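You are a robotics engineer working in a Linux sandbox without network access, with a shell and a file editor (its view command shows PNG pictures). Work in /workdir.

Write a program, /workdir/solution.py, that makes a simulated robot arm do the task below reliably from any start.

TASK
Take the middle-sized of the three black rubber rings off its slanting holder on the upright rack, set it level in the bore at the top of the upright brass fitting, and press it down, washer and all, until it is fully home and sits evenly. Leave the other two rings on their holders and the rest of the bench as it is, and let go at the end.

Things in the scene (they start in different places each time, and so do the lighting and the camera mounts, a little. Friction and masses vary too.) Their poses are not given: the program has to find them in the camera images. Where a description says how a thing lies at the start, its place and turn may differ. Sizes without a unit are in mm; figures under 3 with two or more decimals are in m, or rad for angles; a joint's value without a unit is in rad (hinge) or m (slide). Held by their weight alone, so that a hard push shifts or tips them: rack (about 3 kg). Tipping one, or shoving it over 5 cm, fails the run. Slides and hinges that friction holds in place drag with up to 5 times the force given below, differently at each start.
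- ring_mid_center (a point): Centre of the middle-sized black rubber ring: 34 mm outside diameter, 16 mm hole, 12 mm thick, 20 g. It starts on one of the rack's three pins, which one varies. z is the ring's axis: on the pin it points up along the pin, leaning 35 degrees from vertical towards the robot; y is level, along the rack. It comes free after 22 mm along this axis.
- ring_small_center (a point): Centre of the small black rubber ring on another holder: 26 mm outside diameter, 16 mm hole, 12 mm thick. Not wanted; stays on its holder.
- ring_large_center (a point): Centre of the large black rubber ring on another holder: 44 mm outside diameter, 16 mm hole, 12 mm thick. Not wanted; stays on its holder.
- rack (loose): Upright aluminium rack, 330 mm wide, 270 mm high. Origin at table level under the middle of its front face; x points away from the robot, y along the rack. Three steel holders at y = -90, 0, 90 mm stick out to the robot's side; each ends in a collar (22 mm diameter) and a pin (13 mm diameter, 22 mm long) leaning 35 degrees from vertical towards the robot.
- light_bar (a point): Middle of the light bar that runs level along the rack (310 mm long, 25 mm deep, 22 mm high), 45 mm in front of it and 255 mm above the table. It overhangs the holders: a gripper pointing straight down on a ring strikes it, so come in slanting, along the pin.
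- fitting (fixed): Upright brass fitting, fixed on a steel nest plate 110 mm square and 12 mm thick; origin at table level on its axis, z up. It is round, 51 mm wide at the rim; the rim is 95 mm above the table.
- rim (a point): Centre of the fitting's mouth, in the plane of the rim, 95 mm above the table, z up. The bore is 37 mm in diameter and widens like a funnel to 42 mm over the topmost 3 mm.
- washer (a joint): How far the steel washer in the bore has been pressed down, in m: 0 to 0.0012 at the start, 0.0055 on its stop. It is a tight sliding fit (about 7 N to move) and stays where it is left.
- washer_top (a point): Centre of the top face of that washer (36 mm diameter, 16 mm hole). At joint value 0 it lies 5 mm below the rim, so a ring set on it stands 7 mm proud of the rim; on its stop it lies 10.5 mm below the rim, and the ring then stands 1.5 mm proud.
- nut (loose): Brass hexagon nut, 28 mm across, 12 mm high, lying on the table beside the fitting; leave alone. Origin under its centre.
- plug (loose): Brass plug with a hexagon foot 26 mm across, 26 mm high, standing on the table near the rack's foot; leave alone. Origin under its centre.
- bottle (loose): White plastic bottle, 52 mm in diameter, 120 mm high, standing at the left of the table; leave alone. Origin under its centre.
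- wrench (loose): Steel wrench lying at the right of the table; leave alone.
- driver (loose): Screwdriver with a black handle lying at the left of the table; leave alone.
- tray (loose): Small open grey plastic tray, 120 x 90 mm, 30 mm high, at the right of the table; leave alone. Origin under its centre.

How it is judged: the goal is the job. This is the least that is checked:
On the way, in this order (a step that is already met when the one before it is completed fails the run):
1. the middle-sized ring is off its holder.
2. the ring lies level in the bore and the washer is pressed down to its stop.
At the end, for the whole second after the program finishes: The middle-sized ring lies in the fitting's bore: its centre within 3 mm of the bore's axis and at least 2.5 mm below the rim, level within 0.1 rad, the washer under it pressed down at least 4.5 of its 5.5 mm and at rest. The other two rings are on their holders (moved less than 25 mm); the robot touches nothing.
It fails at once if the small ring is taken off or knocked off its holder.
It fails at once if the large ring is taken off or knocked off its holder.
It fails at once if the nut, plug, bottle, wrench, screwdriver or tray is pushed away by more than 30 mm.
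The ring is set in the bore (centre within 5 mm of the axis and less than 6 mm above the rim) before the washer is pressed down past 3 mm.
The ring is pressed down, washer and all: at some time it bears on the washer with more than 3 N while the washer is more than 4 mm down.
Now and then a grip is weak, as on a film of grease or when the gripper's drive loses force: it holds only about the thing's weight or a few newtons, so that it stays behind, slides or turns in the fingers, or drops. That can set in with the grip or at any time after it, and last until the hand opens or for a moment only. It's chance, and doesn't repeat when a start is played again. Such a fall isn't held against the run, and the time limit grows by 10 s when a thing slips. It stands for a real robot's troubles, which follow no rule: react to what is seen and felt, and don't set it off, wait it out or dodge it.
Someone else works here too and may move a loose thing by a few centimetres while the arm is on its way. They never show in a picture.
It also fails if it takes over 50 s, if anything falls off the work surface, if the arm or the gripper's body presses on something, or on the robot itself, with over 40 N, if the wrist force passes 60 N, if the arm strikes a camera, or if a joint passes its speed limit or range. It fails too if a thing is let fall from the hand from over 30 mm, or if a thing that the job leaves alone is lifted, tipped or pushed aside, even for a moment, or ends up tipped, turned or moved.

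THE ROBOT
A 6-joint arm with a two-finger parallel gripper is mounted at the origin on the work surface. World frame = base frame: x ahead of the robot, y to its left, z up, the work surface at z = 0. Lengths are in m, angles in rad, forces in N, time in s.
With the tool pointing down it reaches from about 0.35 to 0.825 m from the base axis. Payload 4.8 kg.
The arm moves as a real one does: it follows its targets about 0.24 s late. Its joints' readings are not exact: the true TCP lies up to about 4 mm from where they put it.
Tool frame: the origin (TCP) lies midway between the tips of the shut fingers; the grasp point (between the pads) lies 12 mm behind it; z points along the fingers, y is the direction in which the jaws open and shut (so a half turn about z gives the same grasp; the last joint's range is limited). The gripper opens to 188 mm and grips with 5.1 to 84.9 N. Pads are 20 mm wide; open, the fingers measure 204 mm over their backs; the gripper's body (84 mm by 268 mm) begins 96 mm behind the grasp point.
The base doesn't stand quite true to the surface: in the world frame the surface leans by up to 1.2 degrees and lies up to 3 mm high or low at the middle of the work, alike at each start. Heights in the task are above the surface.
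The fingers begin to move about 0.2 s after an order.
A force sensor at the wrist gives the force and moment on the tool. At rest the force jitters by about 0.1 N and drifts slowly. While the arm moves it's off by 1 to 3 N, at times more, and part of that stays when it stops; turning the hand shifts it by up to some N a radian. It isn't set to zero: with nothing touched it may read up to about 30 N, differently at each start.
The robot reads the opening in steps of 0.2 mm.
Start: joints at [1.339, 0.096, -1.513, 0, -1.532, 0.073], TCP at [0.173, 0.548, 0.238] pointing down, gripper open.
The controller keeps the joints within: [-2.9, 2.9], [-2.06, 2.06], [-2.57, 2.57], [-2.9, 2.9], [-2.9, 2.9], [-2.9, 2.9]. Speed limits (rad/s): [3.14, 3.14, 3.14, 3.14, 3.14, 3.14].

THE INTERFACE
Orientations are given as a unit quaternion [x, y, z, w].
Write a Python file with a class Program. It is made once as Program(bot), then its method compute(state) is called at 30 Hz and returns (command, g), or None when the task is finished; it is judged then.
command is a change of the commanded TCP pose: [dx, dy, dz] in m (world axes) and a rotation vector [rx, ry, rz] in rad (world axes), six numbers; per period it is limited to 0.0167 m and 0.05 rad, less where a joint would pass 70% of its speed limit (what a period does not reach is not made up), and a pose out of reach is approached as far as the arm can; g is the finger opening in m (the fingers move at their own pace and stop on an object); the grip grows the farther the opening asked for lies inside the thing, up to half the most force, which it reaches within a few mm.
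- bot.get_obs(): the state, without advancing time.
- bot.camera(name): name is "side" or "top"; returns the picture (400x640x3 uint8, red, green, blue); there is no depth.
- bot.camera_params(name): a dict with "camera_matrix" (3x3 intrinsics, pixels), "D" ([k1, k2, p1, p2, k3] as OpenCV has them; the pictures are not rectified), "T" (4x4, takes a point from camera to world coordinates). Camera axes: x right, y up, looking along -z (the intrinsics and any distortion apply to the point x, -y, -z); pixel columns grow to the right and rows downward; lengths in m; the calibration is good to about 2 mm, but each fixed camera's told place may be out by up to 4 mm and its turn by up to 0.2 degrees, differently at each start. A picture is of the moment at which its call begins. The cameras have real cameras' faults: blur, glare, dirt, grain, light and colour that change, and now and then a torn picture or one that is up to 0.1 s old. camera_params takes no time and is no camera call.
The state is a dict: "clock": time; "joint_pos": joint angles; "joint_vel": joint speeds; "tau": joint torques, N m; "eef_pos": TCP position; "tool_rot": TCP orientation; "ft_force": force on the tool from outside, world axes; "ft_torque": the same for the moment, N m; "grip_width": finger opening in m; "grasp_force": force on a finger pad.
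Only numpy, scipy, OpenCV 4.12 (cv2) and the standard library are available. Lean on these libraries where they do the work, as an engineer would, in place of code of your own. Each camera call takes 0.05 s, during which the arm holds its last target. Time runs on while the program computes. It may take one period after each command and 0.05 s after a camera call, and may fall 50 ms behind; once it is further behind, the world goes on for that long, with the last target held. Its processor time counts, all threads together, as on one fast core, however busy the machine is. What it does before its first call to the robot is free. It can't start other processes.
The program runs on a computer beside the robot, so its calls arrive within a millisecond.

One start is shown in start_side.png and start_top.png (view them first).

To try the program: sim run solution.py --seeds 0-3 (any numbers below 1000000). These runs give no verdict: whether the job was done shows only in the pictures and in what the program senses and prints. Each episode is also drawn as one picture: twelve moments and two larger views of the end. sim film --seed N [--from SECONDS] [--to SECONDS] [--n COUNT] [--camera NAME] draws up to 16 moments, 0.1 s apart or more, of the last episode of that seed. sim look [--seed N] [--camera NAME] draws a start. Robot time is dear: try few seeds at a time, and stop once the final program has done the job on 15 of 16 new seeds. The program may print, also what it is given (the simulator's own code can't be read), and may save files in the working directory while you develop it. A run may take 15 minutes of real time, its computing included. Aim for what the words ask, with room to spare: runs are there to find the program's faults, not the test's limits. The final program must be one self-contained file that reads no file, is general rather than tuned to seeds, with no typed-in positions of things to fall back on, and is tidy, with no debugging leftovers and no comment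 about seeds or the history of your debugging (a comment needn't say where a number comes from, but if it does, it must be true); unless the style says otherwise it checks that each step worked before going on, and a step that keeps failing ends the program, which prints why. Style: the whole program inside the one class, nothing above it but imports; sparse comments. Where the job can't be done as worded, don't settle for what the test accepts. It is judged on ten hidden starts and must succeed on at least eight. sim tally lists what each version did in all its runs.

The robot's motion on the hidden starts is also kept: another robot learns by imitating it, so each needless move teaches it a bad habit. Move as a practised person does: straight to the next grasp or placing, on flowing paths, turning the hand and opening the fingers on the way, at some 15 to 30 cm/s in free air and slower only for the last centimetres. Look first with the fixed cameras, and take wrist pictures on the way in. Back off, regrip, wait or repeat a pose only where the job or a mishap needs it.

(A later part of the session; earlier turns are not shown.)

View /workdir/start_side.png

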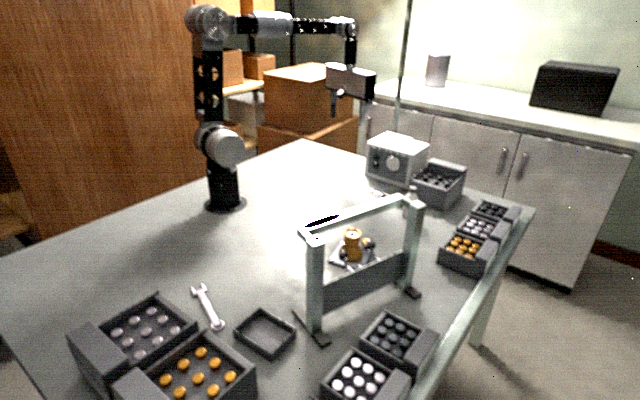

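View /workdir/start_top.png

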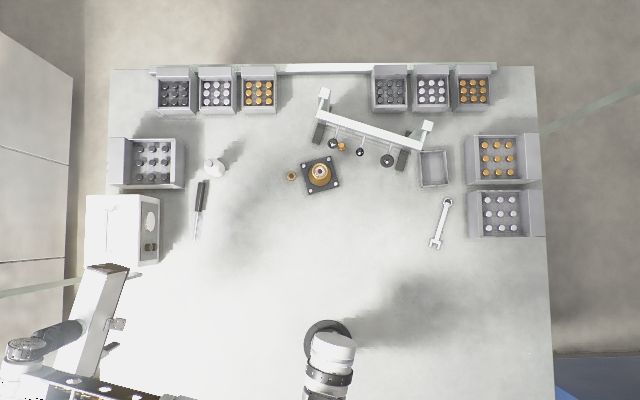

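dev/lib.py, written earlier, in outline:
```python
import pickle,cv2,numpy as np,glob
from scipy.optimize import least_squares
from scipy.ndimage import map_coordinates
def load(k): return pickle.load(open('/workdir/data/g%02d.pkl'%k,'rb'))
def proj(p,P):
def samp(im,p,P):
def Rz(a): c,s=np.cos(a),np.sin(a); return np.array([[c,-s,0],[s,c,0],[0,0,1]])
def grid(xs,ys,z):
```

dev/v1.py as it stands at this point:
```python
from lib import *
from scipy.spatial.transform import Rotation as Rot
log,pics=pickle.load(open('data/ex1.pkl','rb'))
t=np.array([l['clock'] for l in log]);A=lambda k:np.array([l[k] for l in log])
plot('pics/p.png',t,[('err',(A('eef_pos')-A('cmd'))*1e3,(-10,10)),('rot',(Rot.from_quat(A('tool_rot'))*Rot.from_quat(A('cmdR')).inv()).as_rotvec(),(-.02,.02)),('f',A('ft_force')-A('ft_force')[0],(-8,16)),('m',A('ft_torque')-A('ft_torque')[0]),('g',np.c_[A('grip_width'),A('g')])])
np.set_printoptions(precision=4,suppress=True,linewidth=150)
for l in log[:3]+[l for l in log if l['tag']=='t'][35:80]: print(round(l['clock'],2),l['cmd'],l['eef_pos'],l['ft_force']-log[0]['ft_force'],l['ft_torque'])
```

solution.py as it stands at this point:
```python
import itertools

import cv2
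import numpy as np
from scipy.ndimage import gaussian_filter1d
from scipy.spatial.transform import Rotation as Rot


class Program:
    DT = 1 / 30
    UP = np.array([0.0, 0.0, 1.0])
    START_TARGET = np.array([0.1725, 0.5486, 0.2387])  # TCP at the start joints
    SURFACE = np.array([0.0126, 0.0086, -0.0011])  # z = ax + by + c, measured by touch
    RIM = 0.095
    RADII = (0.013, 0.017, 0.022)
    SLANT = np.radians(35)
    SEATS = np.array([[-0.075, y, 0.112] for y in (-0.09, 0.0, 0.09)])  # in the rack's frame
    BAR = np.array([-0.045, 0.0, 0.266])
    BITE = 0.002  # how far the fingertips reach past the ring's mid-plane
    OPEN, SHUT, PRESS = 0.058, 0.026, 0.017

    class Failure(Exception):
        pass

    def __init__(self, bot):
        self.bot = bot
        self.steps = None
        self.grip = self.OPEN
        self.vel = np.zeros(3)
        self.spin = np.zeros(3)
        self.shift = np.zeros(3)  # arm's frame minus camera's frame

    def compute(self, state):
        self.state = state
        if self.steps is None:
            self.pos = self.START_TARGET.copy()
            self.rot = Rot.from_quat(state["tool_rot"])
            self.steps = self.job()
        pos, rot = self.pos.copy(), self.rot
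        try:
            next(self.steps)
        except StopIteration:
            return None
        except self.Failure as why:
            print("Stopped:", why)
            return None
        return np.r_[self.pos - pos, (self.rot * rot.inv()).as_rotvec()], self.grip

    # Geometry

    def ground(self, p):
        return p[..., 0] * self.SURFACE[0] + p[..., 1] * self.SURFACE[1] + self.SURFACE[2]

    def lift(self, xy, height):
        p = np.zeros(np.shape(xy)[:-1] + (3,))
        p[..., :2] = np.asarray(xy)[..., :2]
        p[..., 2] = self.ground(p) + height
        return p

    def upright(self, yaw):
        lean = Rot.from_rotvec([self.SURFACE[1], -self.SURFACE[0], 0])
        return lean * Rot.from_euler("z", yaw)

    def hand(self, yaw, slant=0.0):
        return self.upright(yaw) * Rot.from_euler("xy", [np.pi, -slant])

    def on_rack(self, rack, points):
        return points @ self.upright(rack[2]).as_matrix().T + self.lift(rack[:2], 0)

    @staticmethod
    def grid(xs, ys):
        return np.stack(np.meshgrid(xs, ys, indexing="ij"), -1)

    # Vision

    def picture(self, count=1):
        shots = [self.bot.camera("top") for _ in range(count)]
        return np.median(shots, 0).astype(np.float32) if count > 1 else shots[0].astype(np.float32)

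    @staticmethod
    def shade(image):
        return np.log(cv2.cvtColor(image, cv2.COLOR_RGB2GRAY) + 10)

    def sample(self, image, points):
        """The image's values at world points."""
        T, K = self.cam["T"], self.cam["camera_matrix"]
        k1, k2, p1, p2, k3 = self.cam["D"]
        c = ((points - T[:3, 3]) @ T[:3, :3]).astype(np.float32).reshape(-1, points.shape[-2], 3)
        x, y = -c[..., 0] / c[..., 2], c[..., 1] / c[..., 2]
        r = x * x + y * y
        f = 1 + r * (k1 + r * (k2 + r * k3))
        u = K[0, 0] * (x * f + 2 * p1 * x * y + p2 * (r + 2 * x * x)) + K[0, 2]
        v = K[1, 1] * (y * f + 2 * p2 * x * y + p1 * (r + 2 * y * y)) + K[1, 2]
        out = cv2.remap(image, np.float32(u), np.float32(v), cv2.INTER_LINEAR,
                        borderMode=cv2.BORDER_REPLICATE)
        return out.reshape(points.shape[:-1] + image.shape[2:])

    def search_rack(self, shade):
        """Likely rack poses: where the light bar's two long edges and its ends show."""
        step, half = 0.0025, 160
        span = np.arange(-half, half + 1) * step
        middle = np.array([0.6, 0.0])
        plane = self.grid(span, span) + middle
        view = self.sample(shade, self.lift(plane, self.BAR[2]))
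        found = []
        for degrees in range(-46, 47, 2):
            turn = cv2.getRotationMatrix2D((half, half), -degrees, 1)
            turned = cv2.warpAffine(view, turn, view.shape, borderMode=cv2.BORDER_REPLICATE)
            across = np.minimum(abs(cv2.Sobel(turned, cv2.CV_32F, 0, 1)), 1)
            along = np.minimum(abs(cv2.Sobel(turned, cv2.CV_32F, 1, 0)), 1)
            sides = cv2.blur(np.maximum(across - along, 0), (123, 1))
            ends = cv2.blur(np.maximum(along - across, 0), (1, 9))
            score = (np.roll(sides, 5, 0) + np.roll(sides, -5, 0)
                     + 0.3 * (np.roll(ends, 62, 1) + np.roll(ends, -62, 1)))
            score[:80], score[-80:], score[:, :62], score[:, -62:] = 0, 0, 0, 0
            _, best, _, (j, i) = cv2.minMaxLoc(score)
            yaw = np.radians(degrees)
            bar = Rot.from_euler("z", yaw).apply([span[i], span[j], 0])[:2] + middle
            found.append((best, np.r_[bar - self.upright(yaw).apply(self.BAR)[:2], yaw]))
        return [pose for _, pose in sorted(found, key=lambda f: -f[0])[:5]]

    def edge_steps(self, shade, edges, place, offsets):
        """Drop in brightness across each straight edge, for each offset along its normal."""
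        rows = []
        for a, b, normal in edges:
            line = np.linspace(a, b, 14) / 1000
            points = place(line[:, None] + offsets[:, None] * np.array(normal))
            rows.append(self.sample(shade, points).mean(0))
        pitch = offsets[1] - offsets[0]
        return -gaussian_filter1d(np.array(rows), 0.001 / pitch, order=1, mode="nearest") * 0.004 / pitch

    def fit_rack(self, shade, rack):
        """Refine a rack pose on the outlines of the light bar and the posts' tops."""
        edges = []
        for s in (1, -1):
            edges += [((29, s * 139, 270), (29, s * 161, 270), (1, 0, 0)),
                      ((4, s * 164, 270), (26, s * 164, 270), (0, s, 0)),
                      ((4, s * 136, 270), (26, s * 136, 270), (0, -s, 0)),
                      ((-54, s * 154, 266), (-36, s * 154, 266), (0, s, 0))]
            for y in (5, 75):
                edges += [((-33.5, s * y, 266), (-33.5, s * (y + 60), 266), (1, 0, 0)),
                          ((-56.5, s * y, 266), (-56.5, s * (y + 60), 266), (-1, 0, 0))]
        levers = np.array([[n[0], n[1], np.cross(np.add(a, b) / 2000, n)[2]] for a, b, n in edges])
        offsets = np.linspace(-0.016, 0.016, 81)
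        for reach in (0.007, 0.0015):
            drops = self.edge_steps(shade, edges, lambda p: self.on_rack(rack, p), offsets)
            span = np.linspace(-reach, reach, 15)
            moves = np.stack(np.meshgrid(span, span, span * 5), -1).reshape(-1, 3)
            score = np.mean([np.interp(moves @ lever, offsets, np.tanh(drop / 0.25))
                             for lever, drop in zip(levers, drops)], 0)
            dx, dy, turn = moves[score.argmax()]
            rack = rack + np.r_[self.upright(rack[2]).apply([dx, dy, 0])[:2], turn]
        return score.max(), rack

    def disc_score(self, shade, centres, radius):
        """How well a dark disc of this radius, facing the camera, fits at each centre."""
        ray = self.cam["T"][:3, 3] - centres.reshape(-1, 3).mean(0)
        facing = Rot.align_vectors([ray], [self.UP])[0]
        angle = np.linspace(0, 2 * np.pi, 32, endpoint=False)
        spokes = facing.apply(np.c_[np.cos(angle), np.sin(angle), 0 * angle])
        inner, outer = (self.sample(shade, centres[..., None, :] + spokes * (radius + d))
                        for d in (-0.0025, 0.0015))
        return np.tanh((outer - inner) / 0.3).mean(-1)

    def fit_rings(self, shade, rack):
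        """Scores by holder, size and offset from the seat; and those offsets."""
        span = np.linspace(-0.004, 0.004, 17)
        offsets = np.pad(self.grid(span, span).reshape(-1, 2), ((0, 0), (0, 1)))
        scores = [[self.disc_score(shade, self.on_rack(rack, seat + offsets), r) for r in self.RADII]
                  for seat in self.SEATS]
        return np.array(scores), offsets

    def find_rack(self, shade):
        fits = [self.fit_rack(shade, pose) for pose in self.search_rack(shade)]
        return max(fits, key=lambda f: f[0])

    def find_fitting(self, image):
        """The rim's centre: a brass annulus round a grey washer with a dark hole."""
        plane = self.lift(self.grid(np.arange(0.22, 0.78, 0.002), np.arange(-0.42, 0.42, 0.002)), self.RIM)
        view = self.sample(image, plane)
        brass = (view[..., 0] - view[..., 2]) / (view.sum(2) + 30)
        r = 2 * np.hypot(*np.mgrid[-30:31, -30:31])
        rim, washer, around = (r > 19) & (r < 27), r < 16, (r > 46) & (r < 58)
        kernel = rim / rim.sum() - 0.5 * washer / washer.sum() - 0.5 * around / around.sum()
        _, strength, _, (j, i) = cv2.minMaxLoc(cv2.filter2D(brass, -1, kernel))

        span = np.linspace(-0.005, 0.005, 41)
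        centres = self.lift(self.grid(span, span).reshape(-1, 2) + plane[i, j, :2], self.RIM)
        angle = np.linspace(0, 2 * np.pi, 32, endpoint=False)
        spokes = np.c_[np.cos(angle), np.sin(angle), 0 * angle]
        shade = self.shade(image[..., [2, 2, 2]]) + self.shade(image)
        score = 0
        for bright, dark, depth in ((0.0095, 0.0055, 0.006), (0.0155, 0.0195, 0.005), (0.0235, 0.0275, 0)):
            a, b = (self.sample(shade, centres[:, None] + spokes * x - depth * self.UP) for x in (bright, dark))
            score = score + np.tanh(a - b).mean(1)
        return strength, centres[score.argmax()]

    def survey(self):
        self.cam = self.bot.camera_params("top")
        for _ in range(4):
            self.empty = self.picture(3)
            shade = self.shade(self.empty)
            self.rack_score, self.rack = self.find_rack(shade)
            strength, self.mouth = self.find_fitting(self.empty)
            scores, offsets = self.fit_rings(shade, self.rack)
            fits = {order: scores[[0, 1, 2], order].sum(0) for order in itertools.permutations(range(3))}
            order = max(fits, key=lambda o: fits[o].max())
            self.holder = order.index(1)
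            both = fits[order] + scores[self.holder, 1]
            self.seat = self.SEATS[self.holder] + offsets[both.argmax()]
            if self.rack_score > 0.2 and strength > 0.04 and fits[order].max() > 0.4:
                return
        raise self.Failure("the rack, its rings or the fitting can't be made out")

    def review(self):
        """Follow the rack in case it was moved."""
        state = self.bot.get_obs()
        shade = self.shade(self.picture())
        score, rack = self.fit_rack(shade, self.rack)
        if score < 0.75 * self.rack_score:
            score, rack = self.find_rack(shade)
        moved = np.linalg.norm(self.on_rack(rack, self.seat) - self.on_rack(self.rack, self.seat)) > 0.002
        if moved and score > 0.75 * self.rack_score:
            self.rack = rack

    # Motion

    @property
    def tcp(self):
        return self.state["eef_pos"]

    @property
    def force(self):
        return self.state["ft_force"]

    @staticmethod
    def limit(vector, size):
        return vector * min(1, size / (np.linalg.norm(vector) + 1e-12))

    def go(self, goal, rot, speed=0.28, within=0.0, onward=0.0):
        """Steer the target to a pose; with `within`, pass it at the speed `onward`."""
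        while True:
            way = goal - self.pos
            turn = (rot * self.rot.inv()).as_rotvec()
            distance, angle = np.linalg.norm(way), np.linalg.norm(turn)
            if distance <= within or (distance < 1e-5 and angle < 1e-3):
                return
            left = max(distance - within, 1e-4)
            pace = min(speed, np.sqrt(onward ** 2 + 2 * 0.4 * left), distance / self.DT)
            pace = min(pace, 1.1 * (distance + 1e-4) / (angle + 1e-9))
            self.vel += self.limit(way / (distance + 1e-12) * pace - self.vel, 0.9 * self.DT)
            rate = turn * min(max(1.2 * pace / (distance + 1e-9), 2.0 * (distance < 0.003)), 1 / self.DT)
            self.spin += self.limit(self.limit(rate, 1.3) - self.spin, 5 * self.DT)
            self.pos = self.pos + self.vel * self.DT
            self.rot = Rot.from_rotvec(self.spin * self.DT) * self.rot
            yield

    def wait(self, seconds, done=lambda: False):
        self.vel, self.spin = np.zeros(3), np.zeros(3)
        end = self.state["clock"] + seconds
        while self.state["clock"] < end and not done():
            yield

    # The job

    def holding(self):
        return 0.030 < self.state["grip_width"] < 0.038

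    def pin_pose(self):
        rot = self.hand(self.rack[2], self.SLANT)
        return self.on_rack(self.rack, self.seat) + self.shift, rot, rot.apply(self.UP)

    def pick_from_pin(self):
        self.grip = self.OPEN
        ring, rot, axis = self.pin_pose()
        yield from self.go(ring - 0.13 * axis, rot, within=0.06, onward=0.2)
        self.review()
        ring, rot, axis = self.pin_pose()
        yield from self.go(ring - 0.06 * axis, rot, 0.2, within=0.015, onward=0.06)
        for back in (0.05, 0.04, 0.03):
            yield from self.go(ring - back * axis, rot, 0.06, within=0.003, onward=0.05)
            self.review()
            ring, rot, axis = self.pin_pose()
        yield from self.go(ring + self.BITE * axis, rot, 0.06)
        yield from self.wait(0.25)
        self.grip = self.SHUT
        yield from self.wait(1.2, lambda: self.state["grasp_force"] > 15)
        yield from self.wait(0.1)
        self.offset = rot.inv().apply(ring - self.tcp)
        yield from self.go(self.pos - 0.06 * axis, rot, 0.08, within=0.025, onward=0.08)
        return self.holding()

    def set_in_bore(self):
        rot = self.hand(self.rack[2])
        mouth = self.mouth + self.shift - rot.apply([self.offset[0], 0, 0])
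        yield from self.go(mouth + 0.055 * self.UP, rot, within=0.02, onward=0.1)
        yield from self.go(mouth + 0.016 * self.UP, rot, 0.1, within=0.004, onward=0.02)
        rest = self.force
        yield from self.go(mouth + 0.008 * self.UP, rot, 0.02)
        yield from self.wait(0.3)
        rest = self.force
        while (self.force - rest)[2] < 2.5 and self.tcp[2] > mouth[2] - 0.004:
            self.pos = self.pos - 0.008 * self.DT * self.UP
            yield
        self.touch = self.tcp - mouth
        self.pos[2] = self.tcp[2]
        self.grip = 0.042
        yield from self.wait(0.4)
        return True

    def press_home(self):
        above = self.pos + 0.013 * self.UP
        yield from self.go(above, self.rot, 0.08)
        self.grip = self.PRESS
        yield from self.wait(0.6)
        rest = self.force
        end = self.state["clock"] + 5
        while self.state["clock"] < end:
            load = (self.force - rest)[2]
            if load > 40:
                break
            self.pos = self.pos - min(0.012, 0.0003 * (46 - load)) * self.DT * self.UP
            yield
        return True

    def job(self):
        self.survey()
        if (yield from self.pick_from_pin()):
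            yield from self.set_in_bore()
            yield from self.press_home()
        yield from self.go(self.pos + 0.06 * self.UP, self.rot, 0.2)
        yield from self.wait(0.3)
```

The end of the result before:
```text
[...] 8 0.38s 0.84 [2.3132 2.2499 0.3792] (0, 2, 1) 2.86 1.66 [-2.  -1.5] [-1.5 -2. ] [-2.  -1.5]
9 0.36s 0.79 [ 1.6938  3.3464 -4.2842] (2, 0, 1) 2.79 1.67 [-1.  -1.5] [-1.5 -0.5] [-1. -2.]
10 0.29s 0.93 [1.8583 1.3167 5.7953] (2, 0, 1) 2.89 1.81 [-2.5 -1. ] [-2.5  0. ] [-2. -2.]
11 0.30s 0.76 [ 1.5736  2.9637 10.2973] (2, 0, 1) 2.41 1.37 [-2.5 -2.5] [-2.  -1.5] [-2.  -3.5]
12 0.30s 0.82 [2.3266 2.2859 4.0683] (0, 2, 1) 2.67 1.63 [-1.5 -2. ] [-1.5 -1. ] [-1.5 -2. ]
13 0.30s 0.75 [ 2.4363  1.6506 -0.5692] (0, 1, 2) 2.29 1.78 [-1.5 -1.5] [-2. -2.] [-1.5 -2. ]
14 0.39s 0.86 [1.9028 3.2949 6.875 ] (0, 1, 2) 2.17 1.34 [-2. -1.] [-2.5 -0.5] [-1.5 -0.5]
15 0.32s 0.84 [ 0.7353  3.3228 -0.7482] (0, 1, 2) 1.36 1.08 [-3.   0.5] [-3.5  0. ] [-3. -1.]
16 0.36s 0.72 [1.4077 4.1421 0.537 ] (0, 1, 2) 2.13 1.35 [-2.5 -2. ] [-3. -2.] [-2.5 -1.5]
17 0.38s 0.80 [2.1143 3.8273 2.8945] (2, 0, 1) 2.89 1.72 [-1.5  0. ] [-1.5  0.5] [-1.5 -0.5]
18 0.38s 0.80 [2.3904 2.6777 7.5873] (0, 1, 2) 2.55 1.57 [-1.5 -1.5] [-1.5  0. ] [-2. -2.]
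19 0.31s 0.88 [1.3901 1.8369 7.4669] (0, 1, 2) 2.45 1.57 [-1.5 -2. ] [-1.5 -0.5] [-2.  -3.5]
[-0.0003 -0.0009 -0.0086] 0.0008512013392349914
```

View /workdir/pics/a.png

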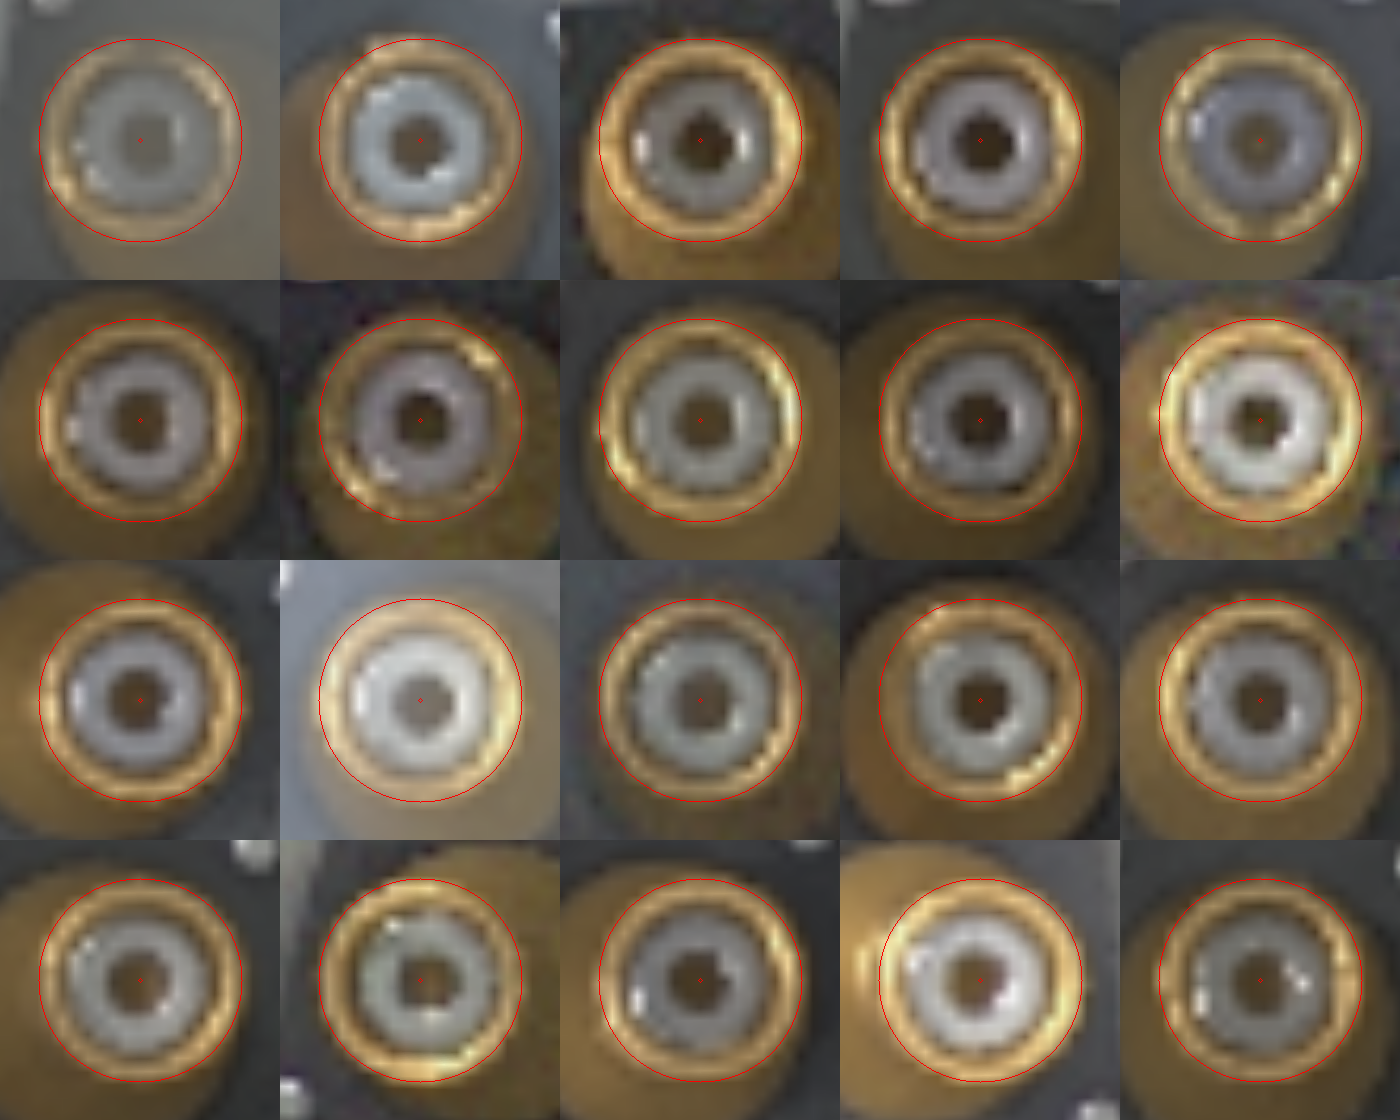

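```bash
cd /workdir; sed -i 's/\[-0.075, y, 0.112\]/[-0.0755, y, 0.105]/; s|np.tanh((outer - inner) / 0.3)|np.tanh((outer - inner) / 0.15)|' solution.py
cat > dev/wrap.py <<'E'

import pickle, time, os
Base = Program
class Program(Base):
    def __init__(s, bot):
        super().__init__(bot); s.log=[]; s.pics=[]; s.notes={}
    def picture(s, count=1):
        st=s.bot.get_obs(); im=super().picture(count); s.pics.append((st,im.astype(np.uint8))); return im
    def compute(s, st):
        r=super().compute(st)
        s.log.append(dict(st,cmd=s.pos.copy(),cmdR=s.rot.as_quat(),g=s.grip))
        if r is None or st['clock']>47 and len(s.log)%30==0:
            name='%05d'%(abs(s.log[0]['ft_force'][0])*1000)
            keep={k:v for k,v in s.__dict__.items() if isinstance(v,(np.ndarray,float,int,list,dict))}
            pickle.dump(keep,open('/workdir/data/r%s.pkl'%name,'wb')); print('log',name)
        return r
E
cat > dev/touch.py <<'E'
    def pick_from_pin(s):
        s.grip = s.OPEN
        ring, rot, axis = s.pin_pose()
        yield from s.go(ring - 0.13 * axis, rot, within=0.06, onward=0.2)
        s.review()
        ring, rot, axis = s.pin_pose()
        yield from s.go(ring - 0.06 * axis, rot, 0.2, within=0.015, onward=0.06)
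        for back in (0.05, 0.04, 0.03):
            yield from s.go(ring - back * axis, rot, 0.06, within=0.003, onward=0.05)
            s.review()
            ring, rot, axis = s.pin_pose()
        yield from s.wait(.6); s.review(); ring, rot, axis = s.pin_pose(); s.grip=.024
        yield from s.go(ring - .016 * axis, rot, 0.06)
        yield from s.wait(.6); f=s.force
        while -(s.force-f)@axis<1.2 and (s.tcp-ring)@axis<.003:
            s.pos=s.pos+axis*.006*s.DT; yield
        d=(s.tcp-ring)@axis; s.notes['face']=d; s.notes['ring']=ring
        print('face',rot.inv().apply(s.tcp-ring)*1e3,rot.inv().apply(s.force-f))
        yield from s.go(ring - .016 * axis, rot, 0.06); s.grip=s.OPEN
        yield from s.wait(.5)
        ring=ring+(d+.006)*axis
        yield from s.go(ring + s.BITE * axis, rot, 0.06)
        yield from s.wait(0.5); f=s.force
        s.grip = s.SHUT
        yield from s.wait(1.2, lambda: s.state["grasp_force"] > 15)
        yield from s.wait(0.4)
        print('grasp',rot.inv().apply(s.tcp-ring)*1e3,rot.inv().apply(s.force-f),s.state['grip_width'],s.state['grasp_force'])
        s.offset = rot.inv().apply(ring - s.tcp)
        yield from s.go(s.pos - 0.06 * axis, rot, 0.08, within=0.025, onward=0.08)
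        return s.holding()
E
cat solution.py dev/wrap.py dev/touch.py > dev/t.py; sim run dev/t.py --seeds 0-3
cat > dev/tr.py <<'E'
from lib import *
import sys
d=pickle.load(open('data/r%s.pkl'%sys.argv[1],'rb'));log=d['log']
t=np.array([l['clock'] for l in log]);m=t>=float(sys.argv[2]) if len(sys.argv)>2 else t>=0
if len(sys.argv)>3:m&=t<=float(sys.argv[3])
A=lambda k:np.array([l[k] for l in log])[m];t=t[m]
v=np.linalg.norm(np.gradient(A('eef_pos'),t,axis=0),axis=1)
plot('pics/p.png',t,[('speed',v),('tcp-mouth',(A('eef_pos')-d['mouth']-d['shift'])*1e3,(-8,24)),('err',(A('eef_pos')-A('cmd'))*1e3,(-10,10)),('f',A('ft_force')-log[0]['ft_force']),('g',np.c_[A('grip_width'),A('g'),A('grasp_force')/1e3],(0,.06))])
E
```

```text
seed 0: ran (19.16 s, 0.16 s of it while the program computed)
  peaks (forces smoothed over 0.04 s; joint_speed as a share of its limit): {'wrist_N': 41.63, 'joint_speed': 0.24}
  printed:
    face [ -0.02287123   0.05780286 -10.17057   ] [-0.35240063  0.17126485 -1.67143156]
    grasp [-0.08273596  0.06109271  2.31764911] [-0.32936107  0.28333132 -0.1058407 ] 0.032283 42.44942944754712
    log 08332
seed 1: ran (11.53 s, 0.27 s of it while the program computed)
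  peaks (forces smoothed over 0.04 s; joint_speed as a share of its limit): {'wrist_N': 12.06, 'joint_speed': 0.33}
  printed:
    face [ -0.03067212   0.17656337 -16.52634509] [-0.67632321 -0.44173265 -2.03107115]
    grasp [-0.61588618  3.14400224  1.70236687] [-2.77795391  5.13192804 -1.15133845] 0.026164 2.682859168835421
    log 02456
seed 2: ran (18.53 s, 0.1 s of it while the program computed)
  peaks (forces smoothed over 0.04 s; joint_speed as a share of its limit): {'wrist_N': 41.43, 'joint_speed': 0.39}
  printed:
    face [ -0.02686365   0.04365782 -11.26235314] [-0.34169377  0.65045136 -1.8888098 ]
    grasp [-0.046121    0.22597885  2.28399009] [-0.27587943 -0.3743567   0.47228449] 0.032283 42.44920630473049
    log 00621
seed 3: ran (19.13 s, 0.13 s of it while the program computed)
  peaks (forces smoothed over 0.04 s; joint_speed as a share of its limit): {'wrist_N': 42.23, 'joint_speed': 0.37}
  printed:
    face [-0.06071276  0.08324822 -9.75504142] [-0.36781066 -0.13033179 -1.37058595]
    grasp [ 0.16184382 -1.68841595  2.27982531] [-0.15885677 -0.22536402 -0.0199468 ] 0.032283 42.448676940839505
    log 07602
seed 0 drawn, picture: /workdir/pics/film_25_0.png
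seed 1 drawn, picture: /workdir/pics/film_25_1.png
seed 2 drawn, picture: /workdir/pics/film_25_2.png
seed 3 drawn, picture: /workdir/pics/film_25_3.png
4 run
```

```bash
cd /workdir; python3 dev/tr.py 02456; cp pics/p.png pics/p1.png; python3 dev/tr.py 08332; sim film --seed 1 --from 5 --to 11 --camera top --n 12
```

View /workdir/pics/p.png

View /workdir/pics/p1.png

View /workdir/pics/film_25_1.png

```text
picture: /workdir/pics/part_0_1.png
```

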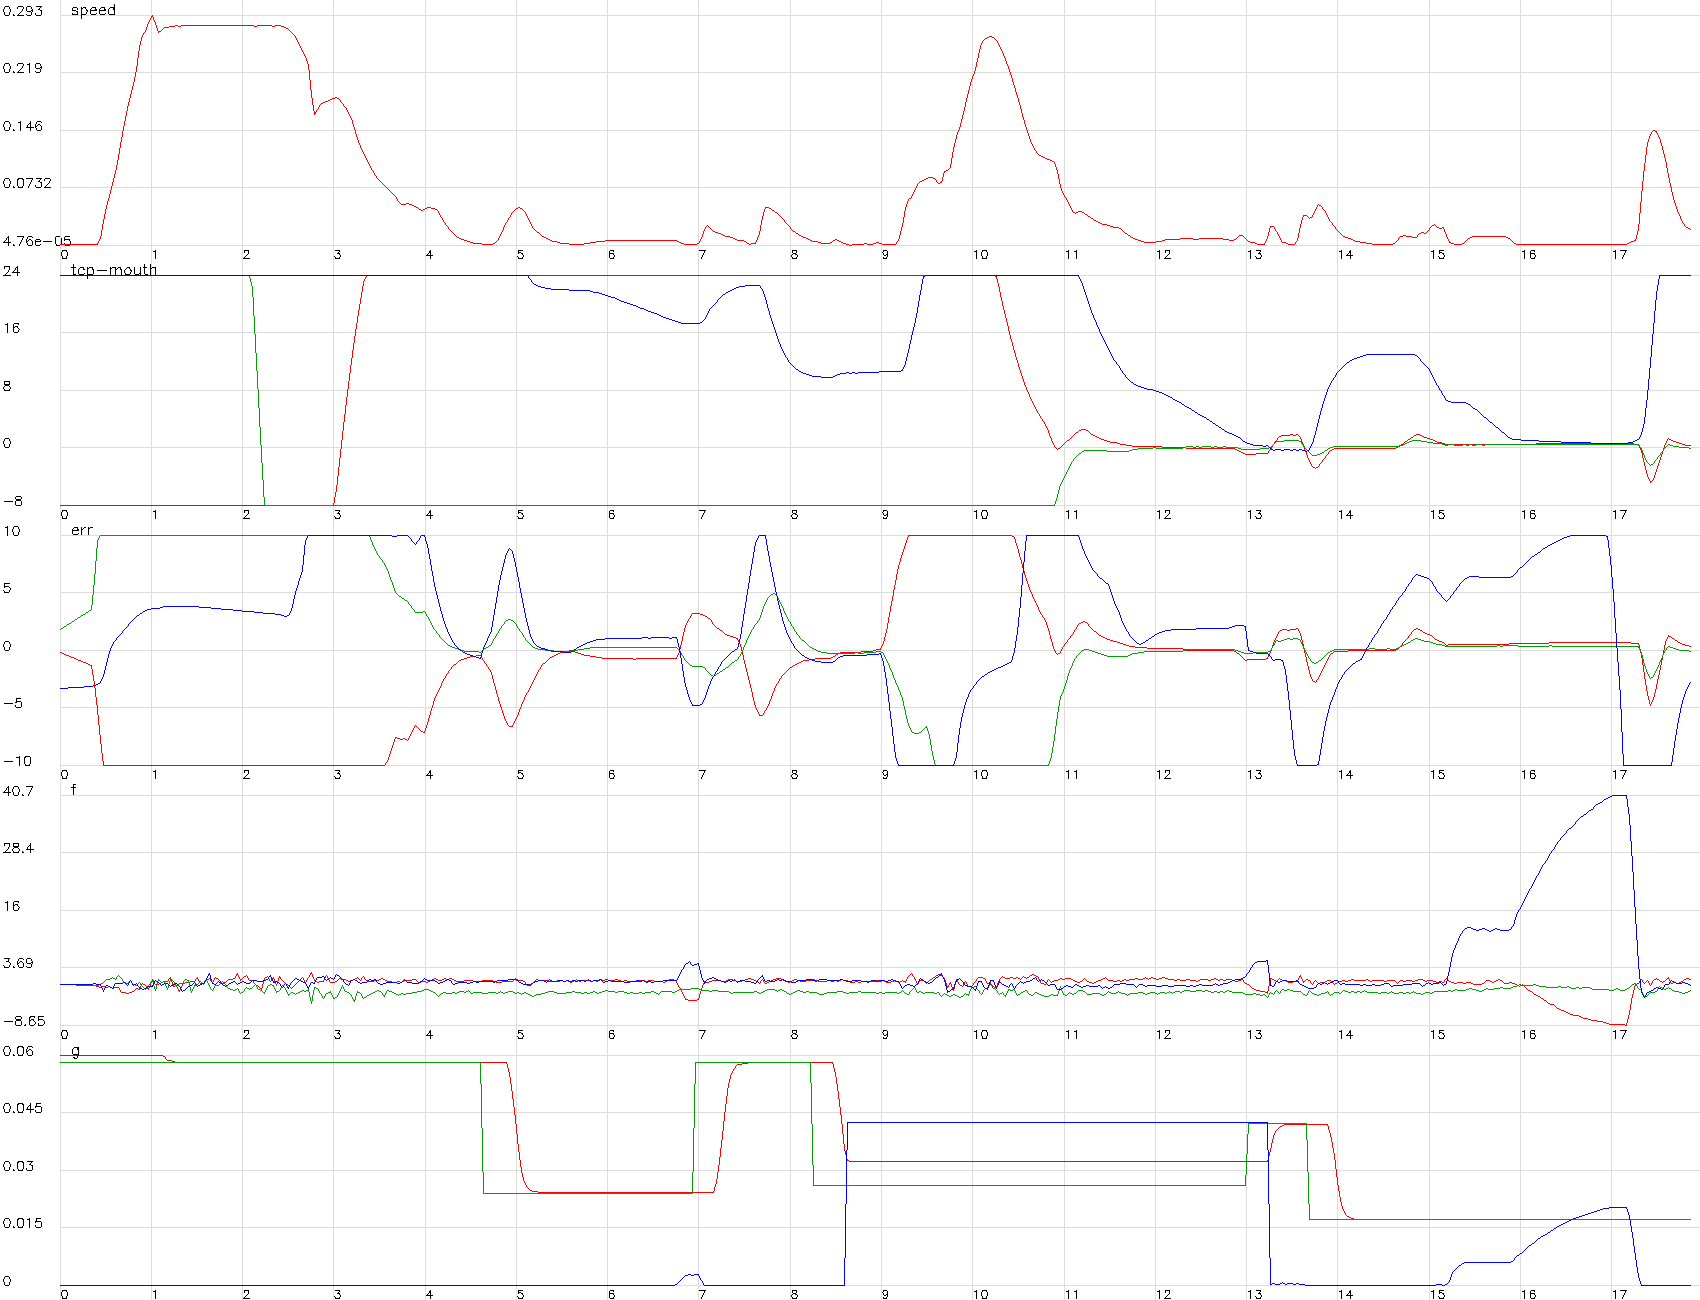

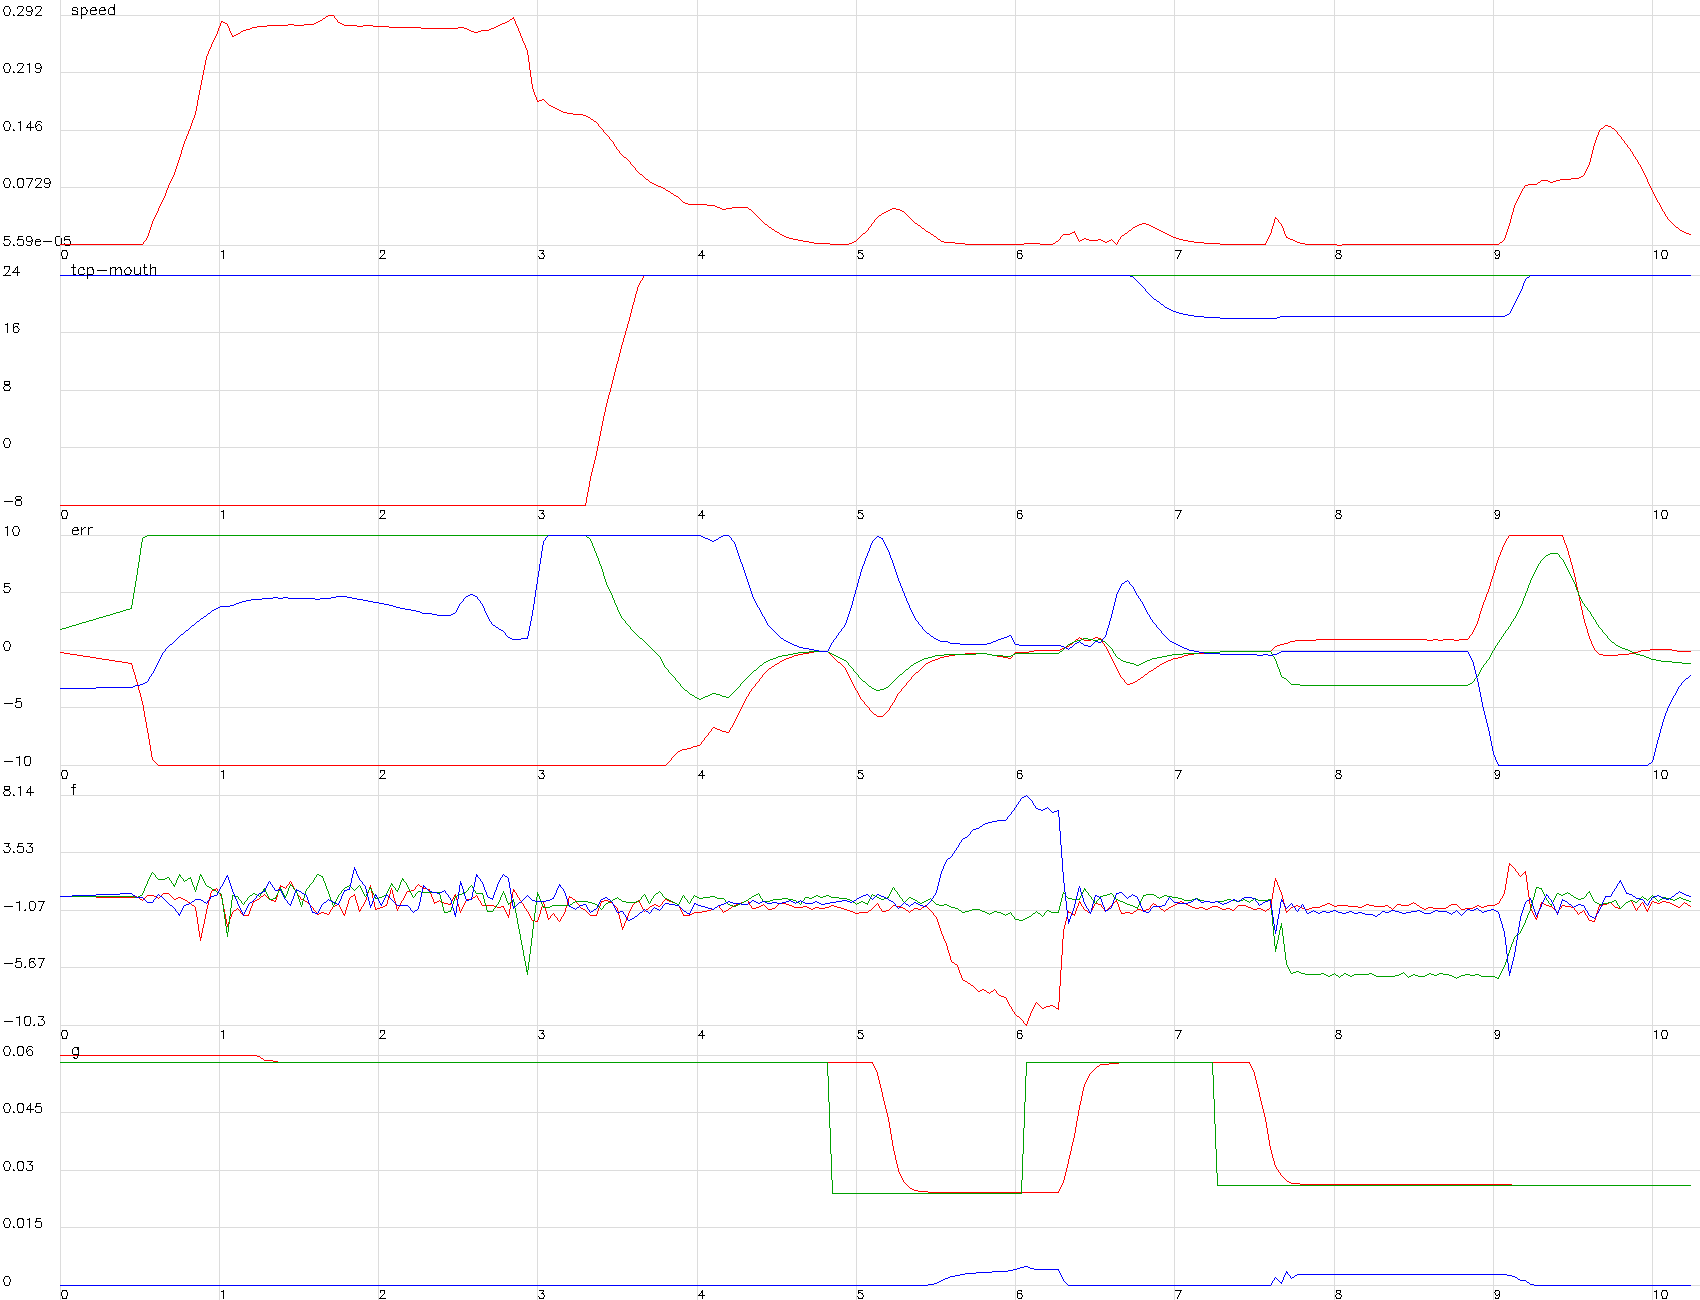

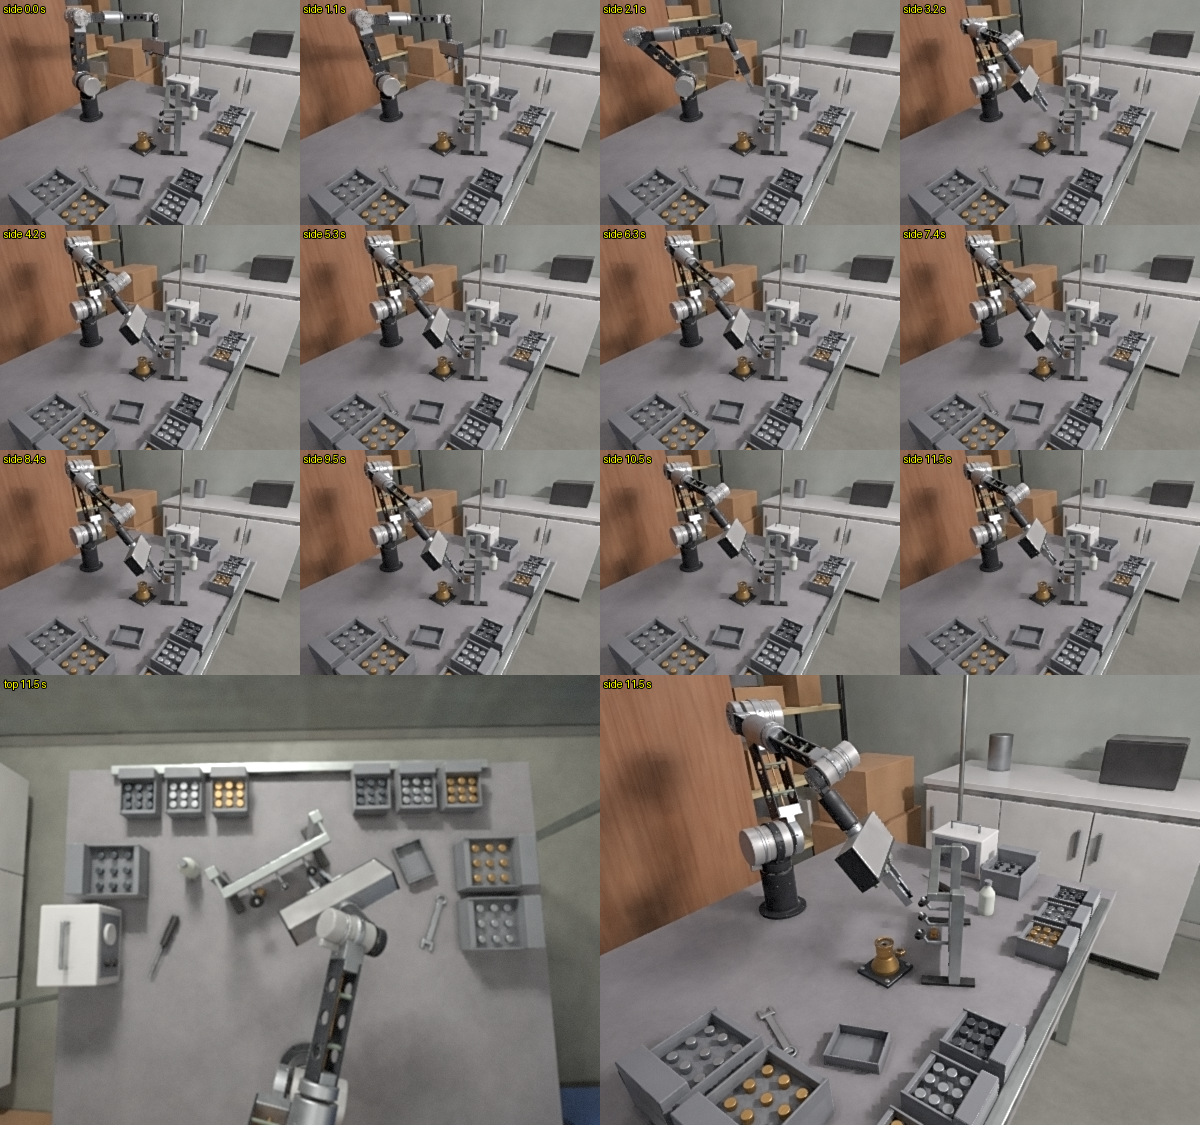

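```bash
cd /workdir; cat > dev/h1.py <<'E'
from lib import *
import sys; sys.path.insert(0,'/workdir')
from solution import Program
from scipy.spatial.transform import Rotation as Rot
rows=[]
for n in sys.argv[1:]:
    d=pickle.load(open('data/r%s.pkl'%n,'rb'));p=Program(None);p.cam=d['cam'];r=[]
    for st,im in (d['pics'][2],d['pics'][-1]):
        R=Rot.from_quat(st['tool_rot']);y=R.apply([0,1,0]);c=st['eef_pos']+R.apply([.03,0,-.13]);ray=p.cam['T'][:3,3]-c;ray/=np.linalg.norm(ray);x=np.cross(ray,y);x/=np.linalg.norm(x)
        G=p.grid(np.arange(.09,-.13,-.0005),np.arange(-.17,.17,.0004));G=c+G[...,:1]*x+G[...,1:]*y
        o=samp(im,p.cam,G)[:,:,::-1].copy()
        uv=proj(p.cam,G)
        for q in [(.03,s*.131,-.13) for s in(1,-1)]+[(a,s*.131,-.222) for s in(1,-1) for a in(.03,-.03)]+[(.01,s*.032,0) for s in(1,-1)]:
            e=np.linalg.norm(uv-proj(p.cam,st['eef_pos']+R.apply(q)),axis=2);i,j=np.unravel_index(e.argmin(),e.shape);cv2.circle(o,(int(j),int(i)),2,(0,0,255),-1)
        r.append(o)
    rows.append(np.hstack(r))
cv2.imwrite('pics/a.png',np.vstack(rows))
E
python3 dev/h1.py 08332 02456 00621 07602
```

View /workdir/pics/a.png

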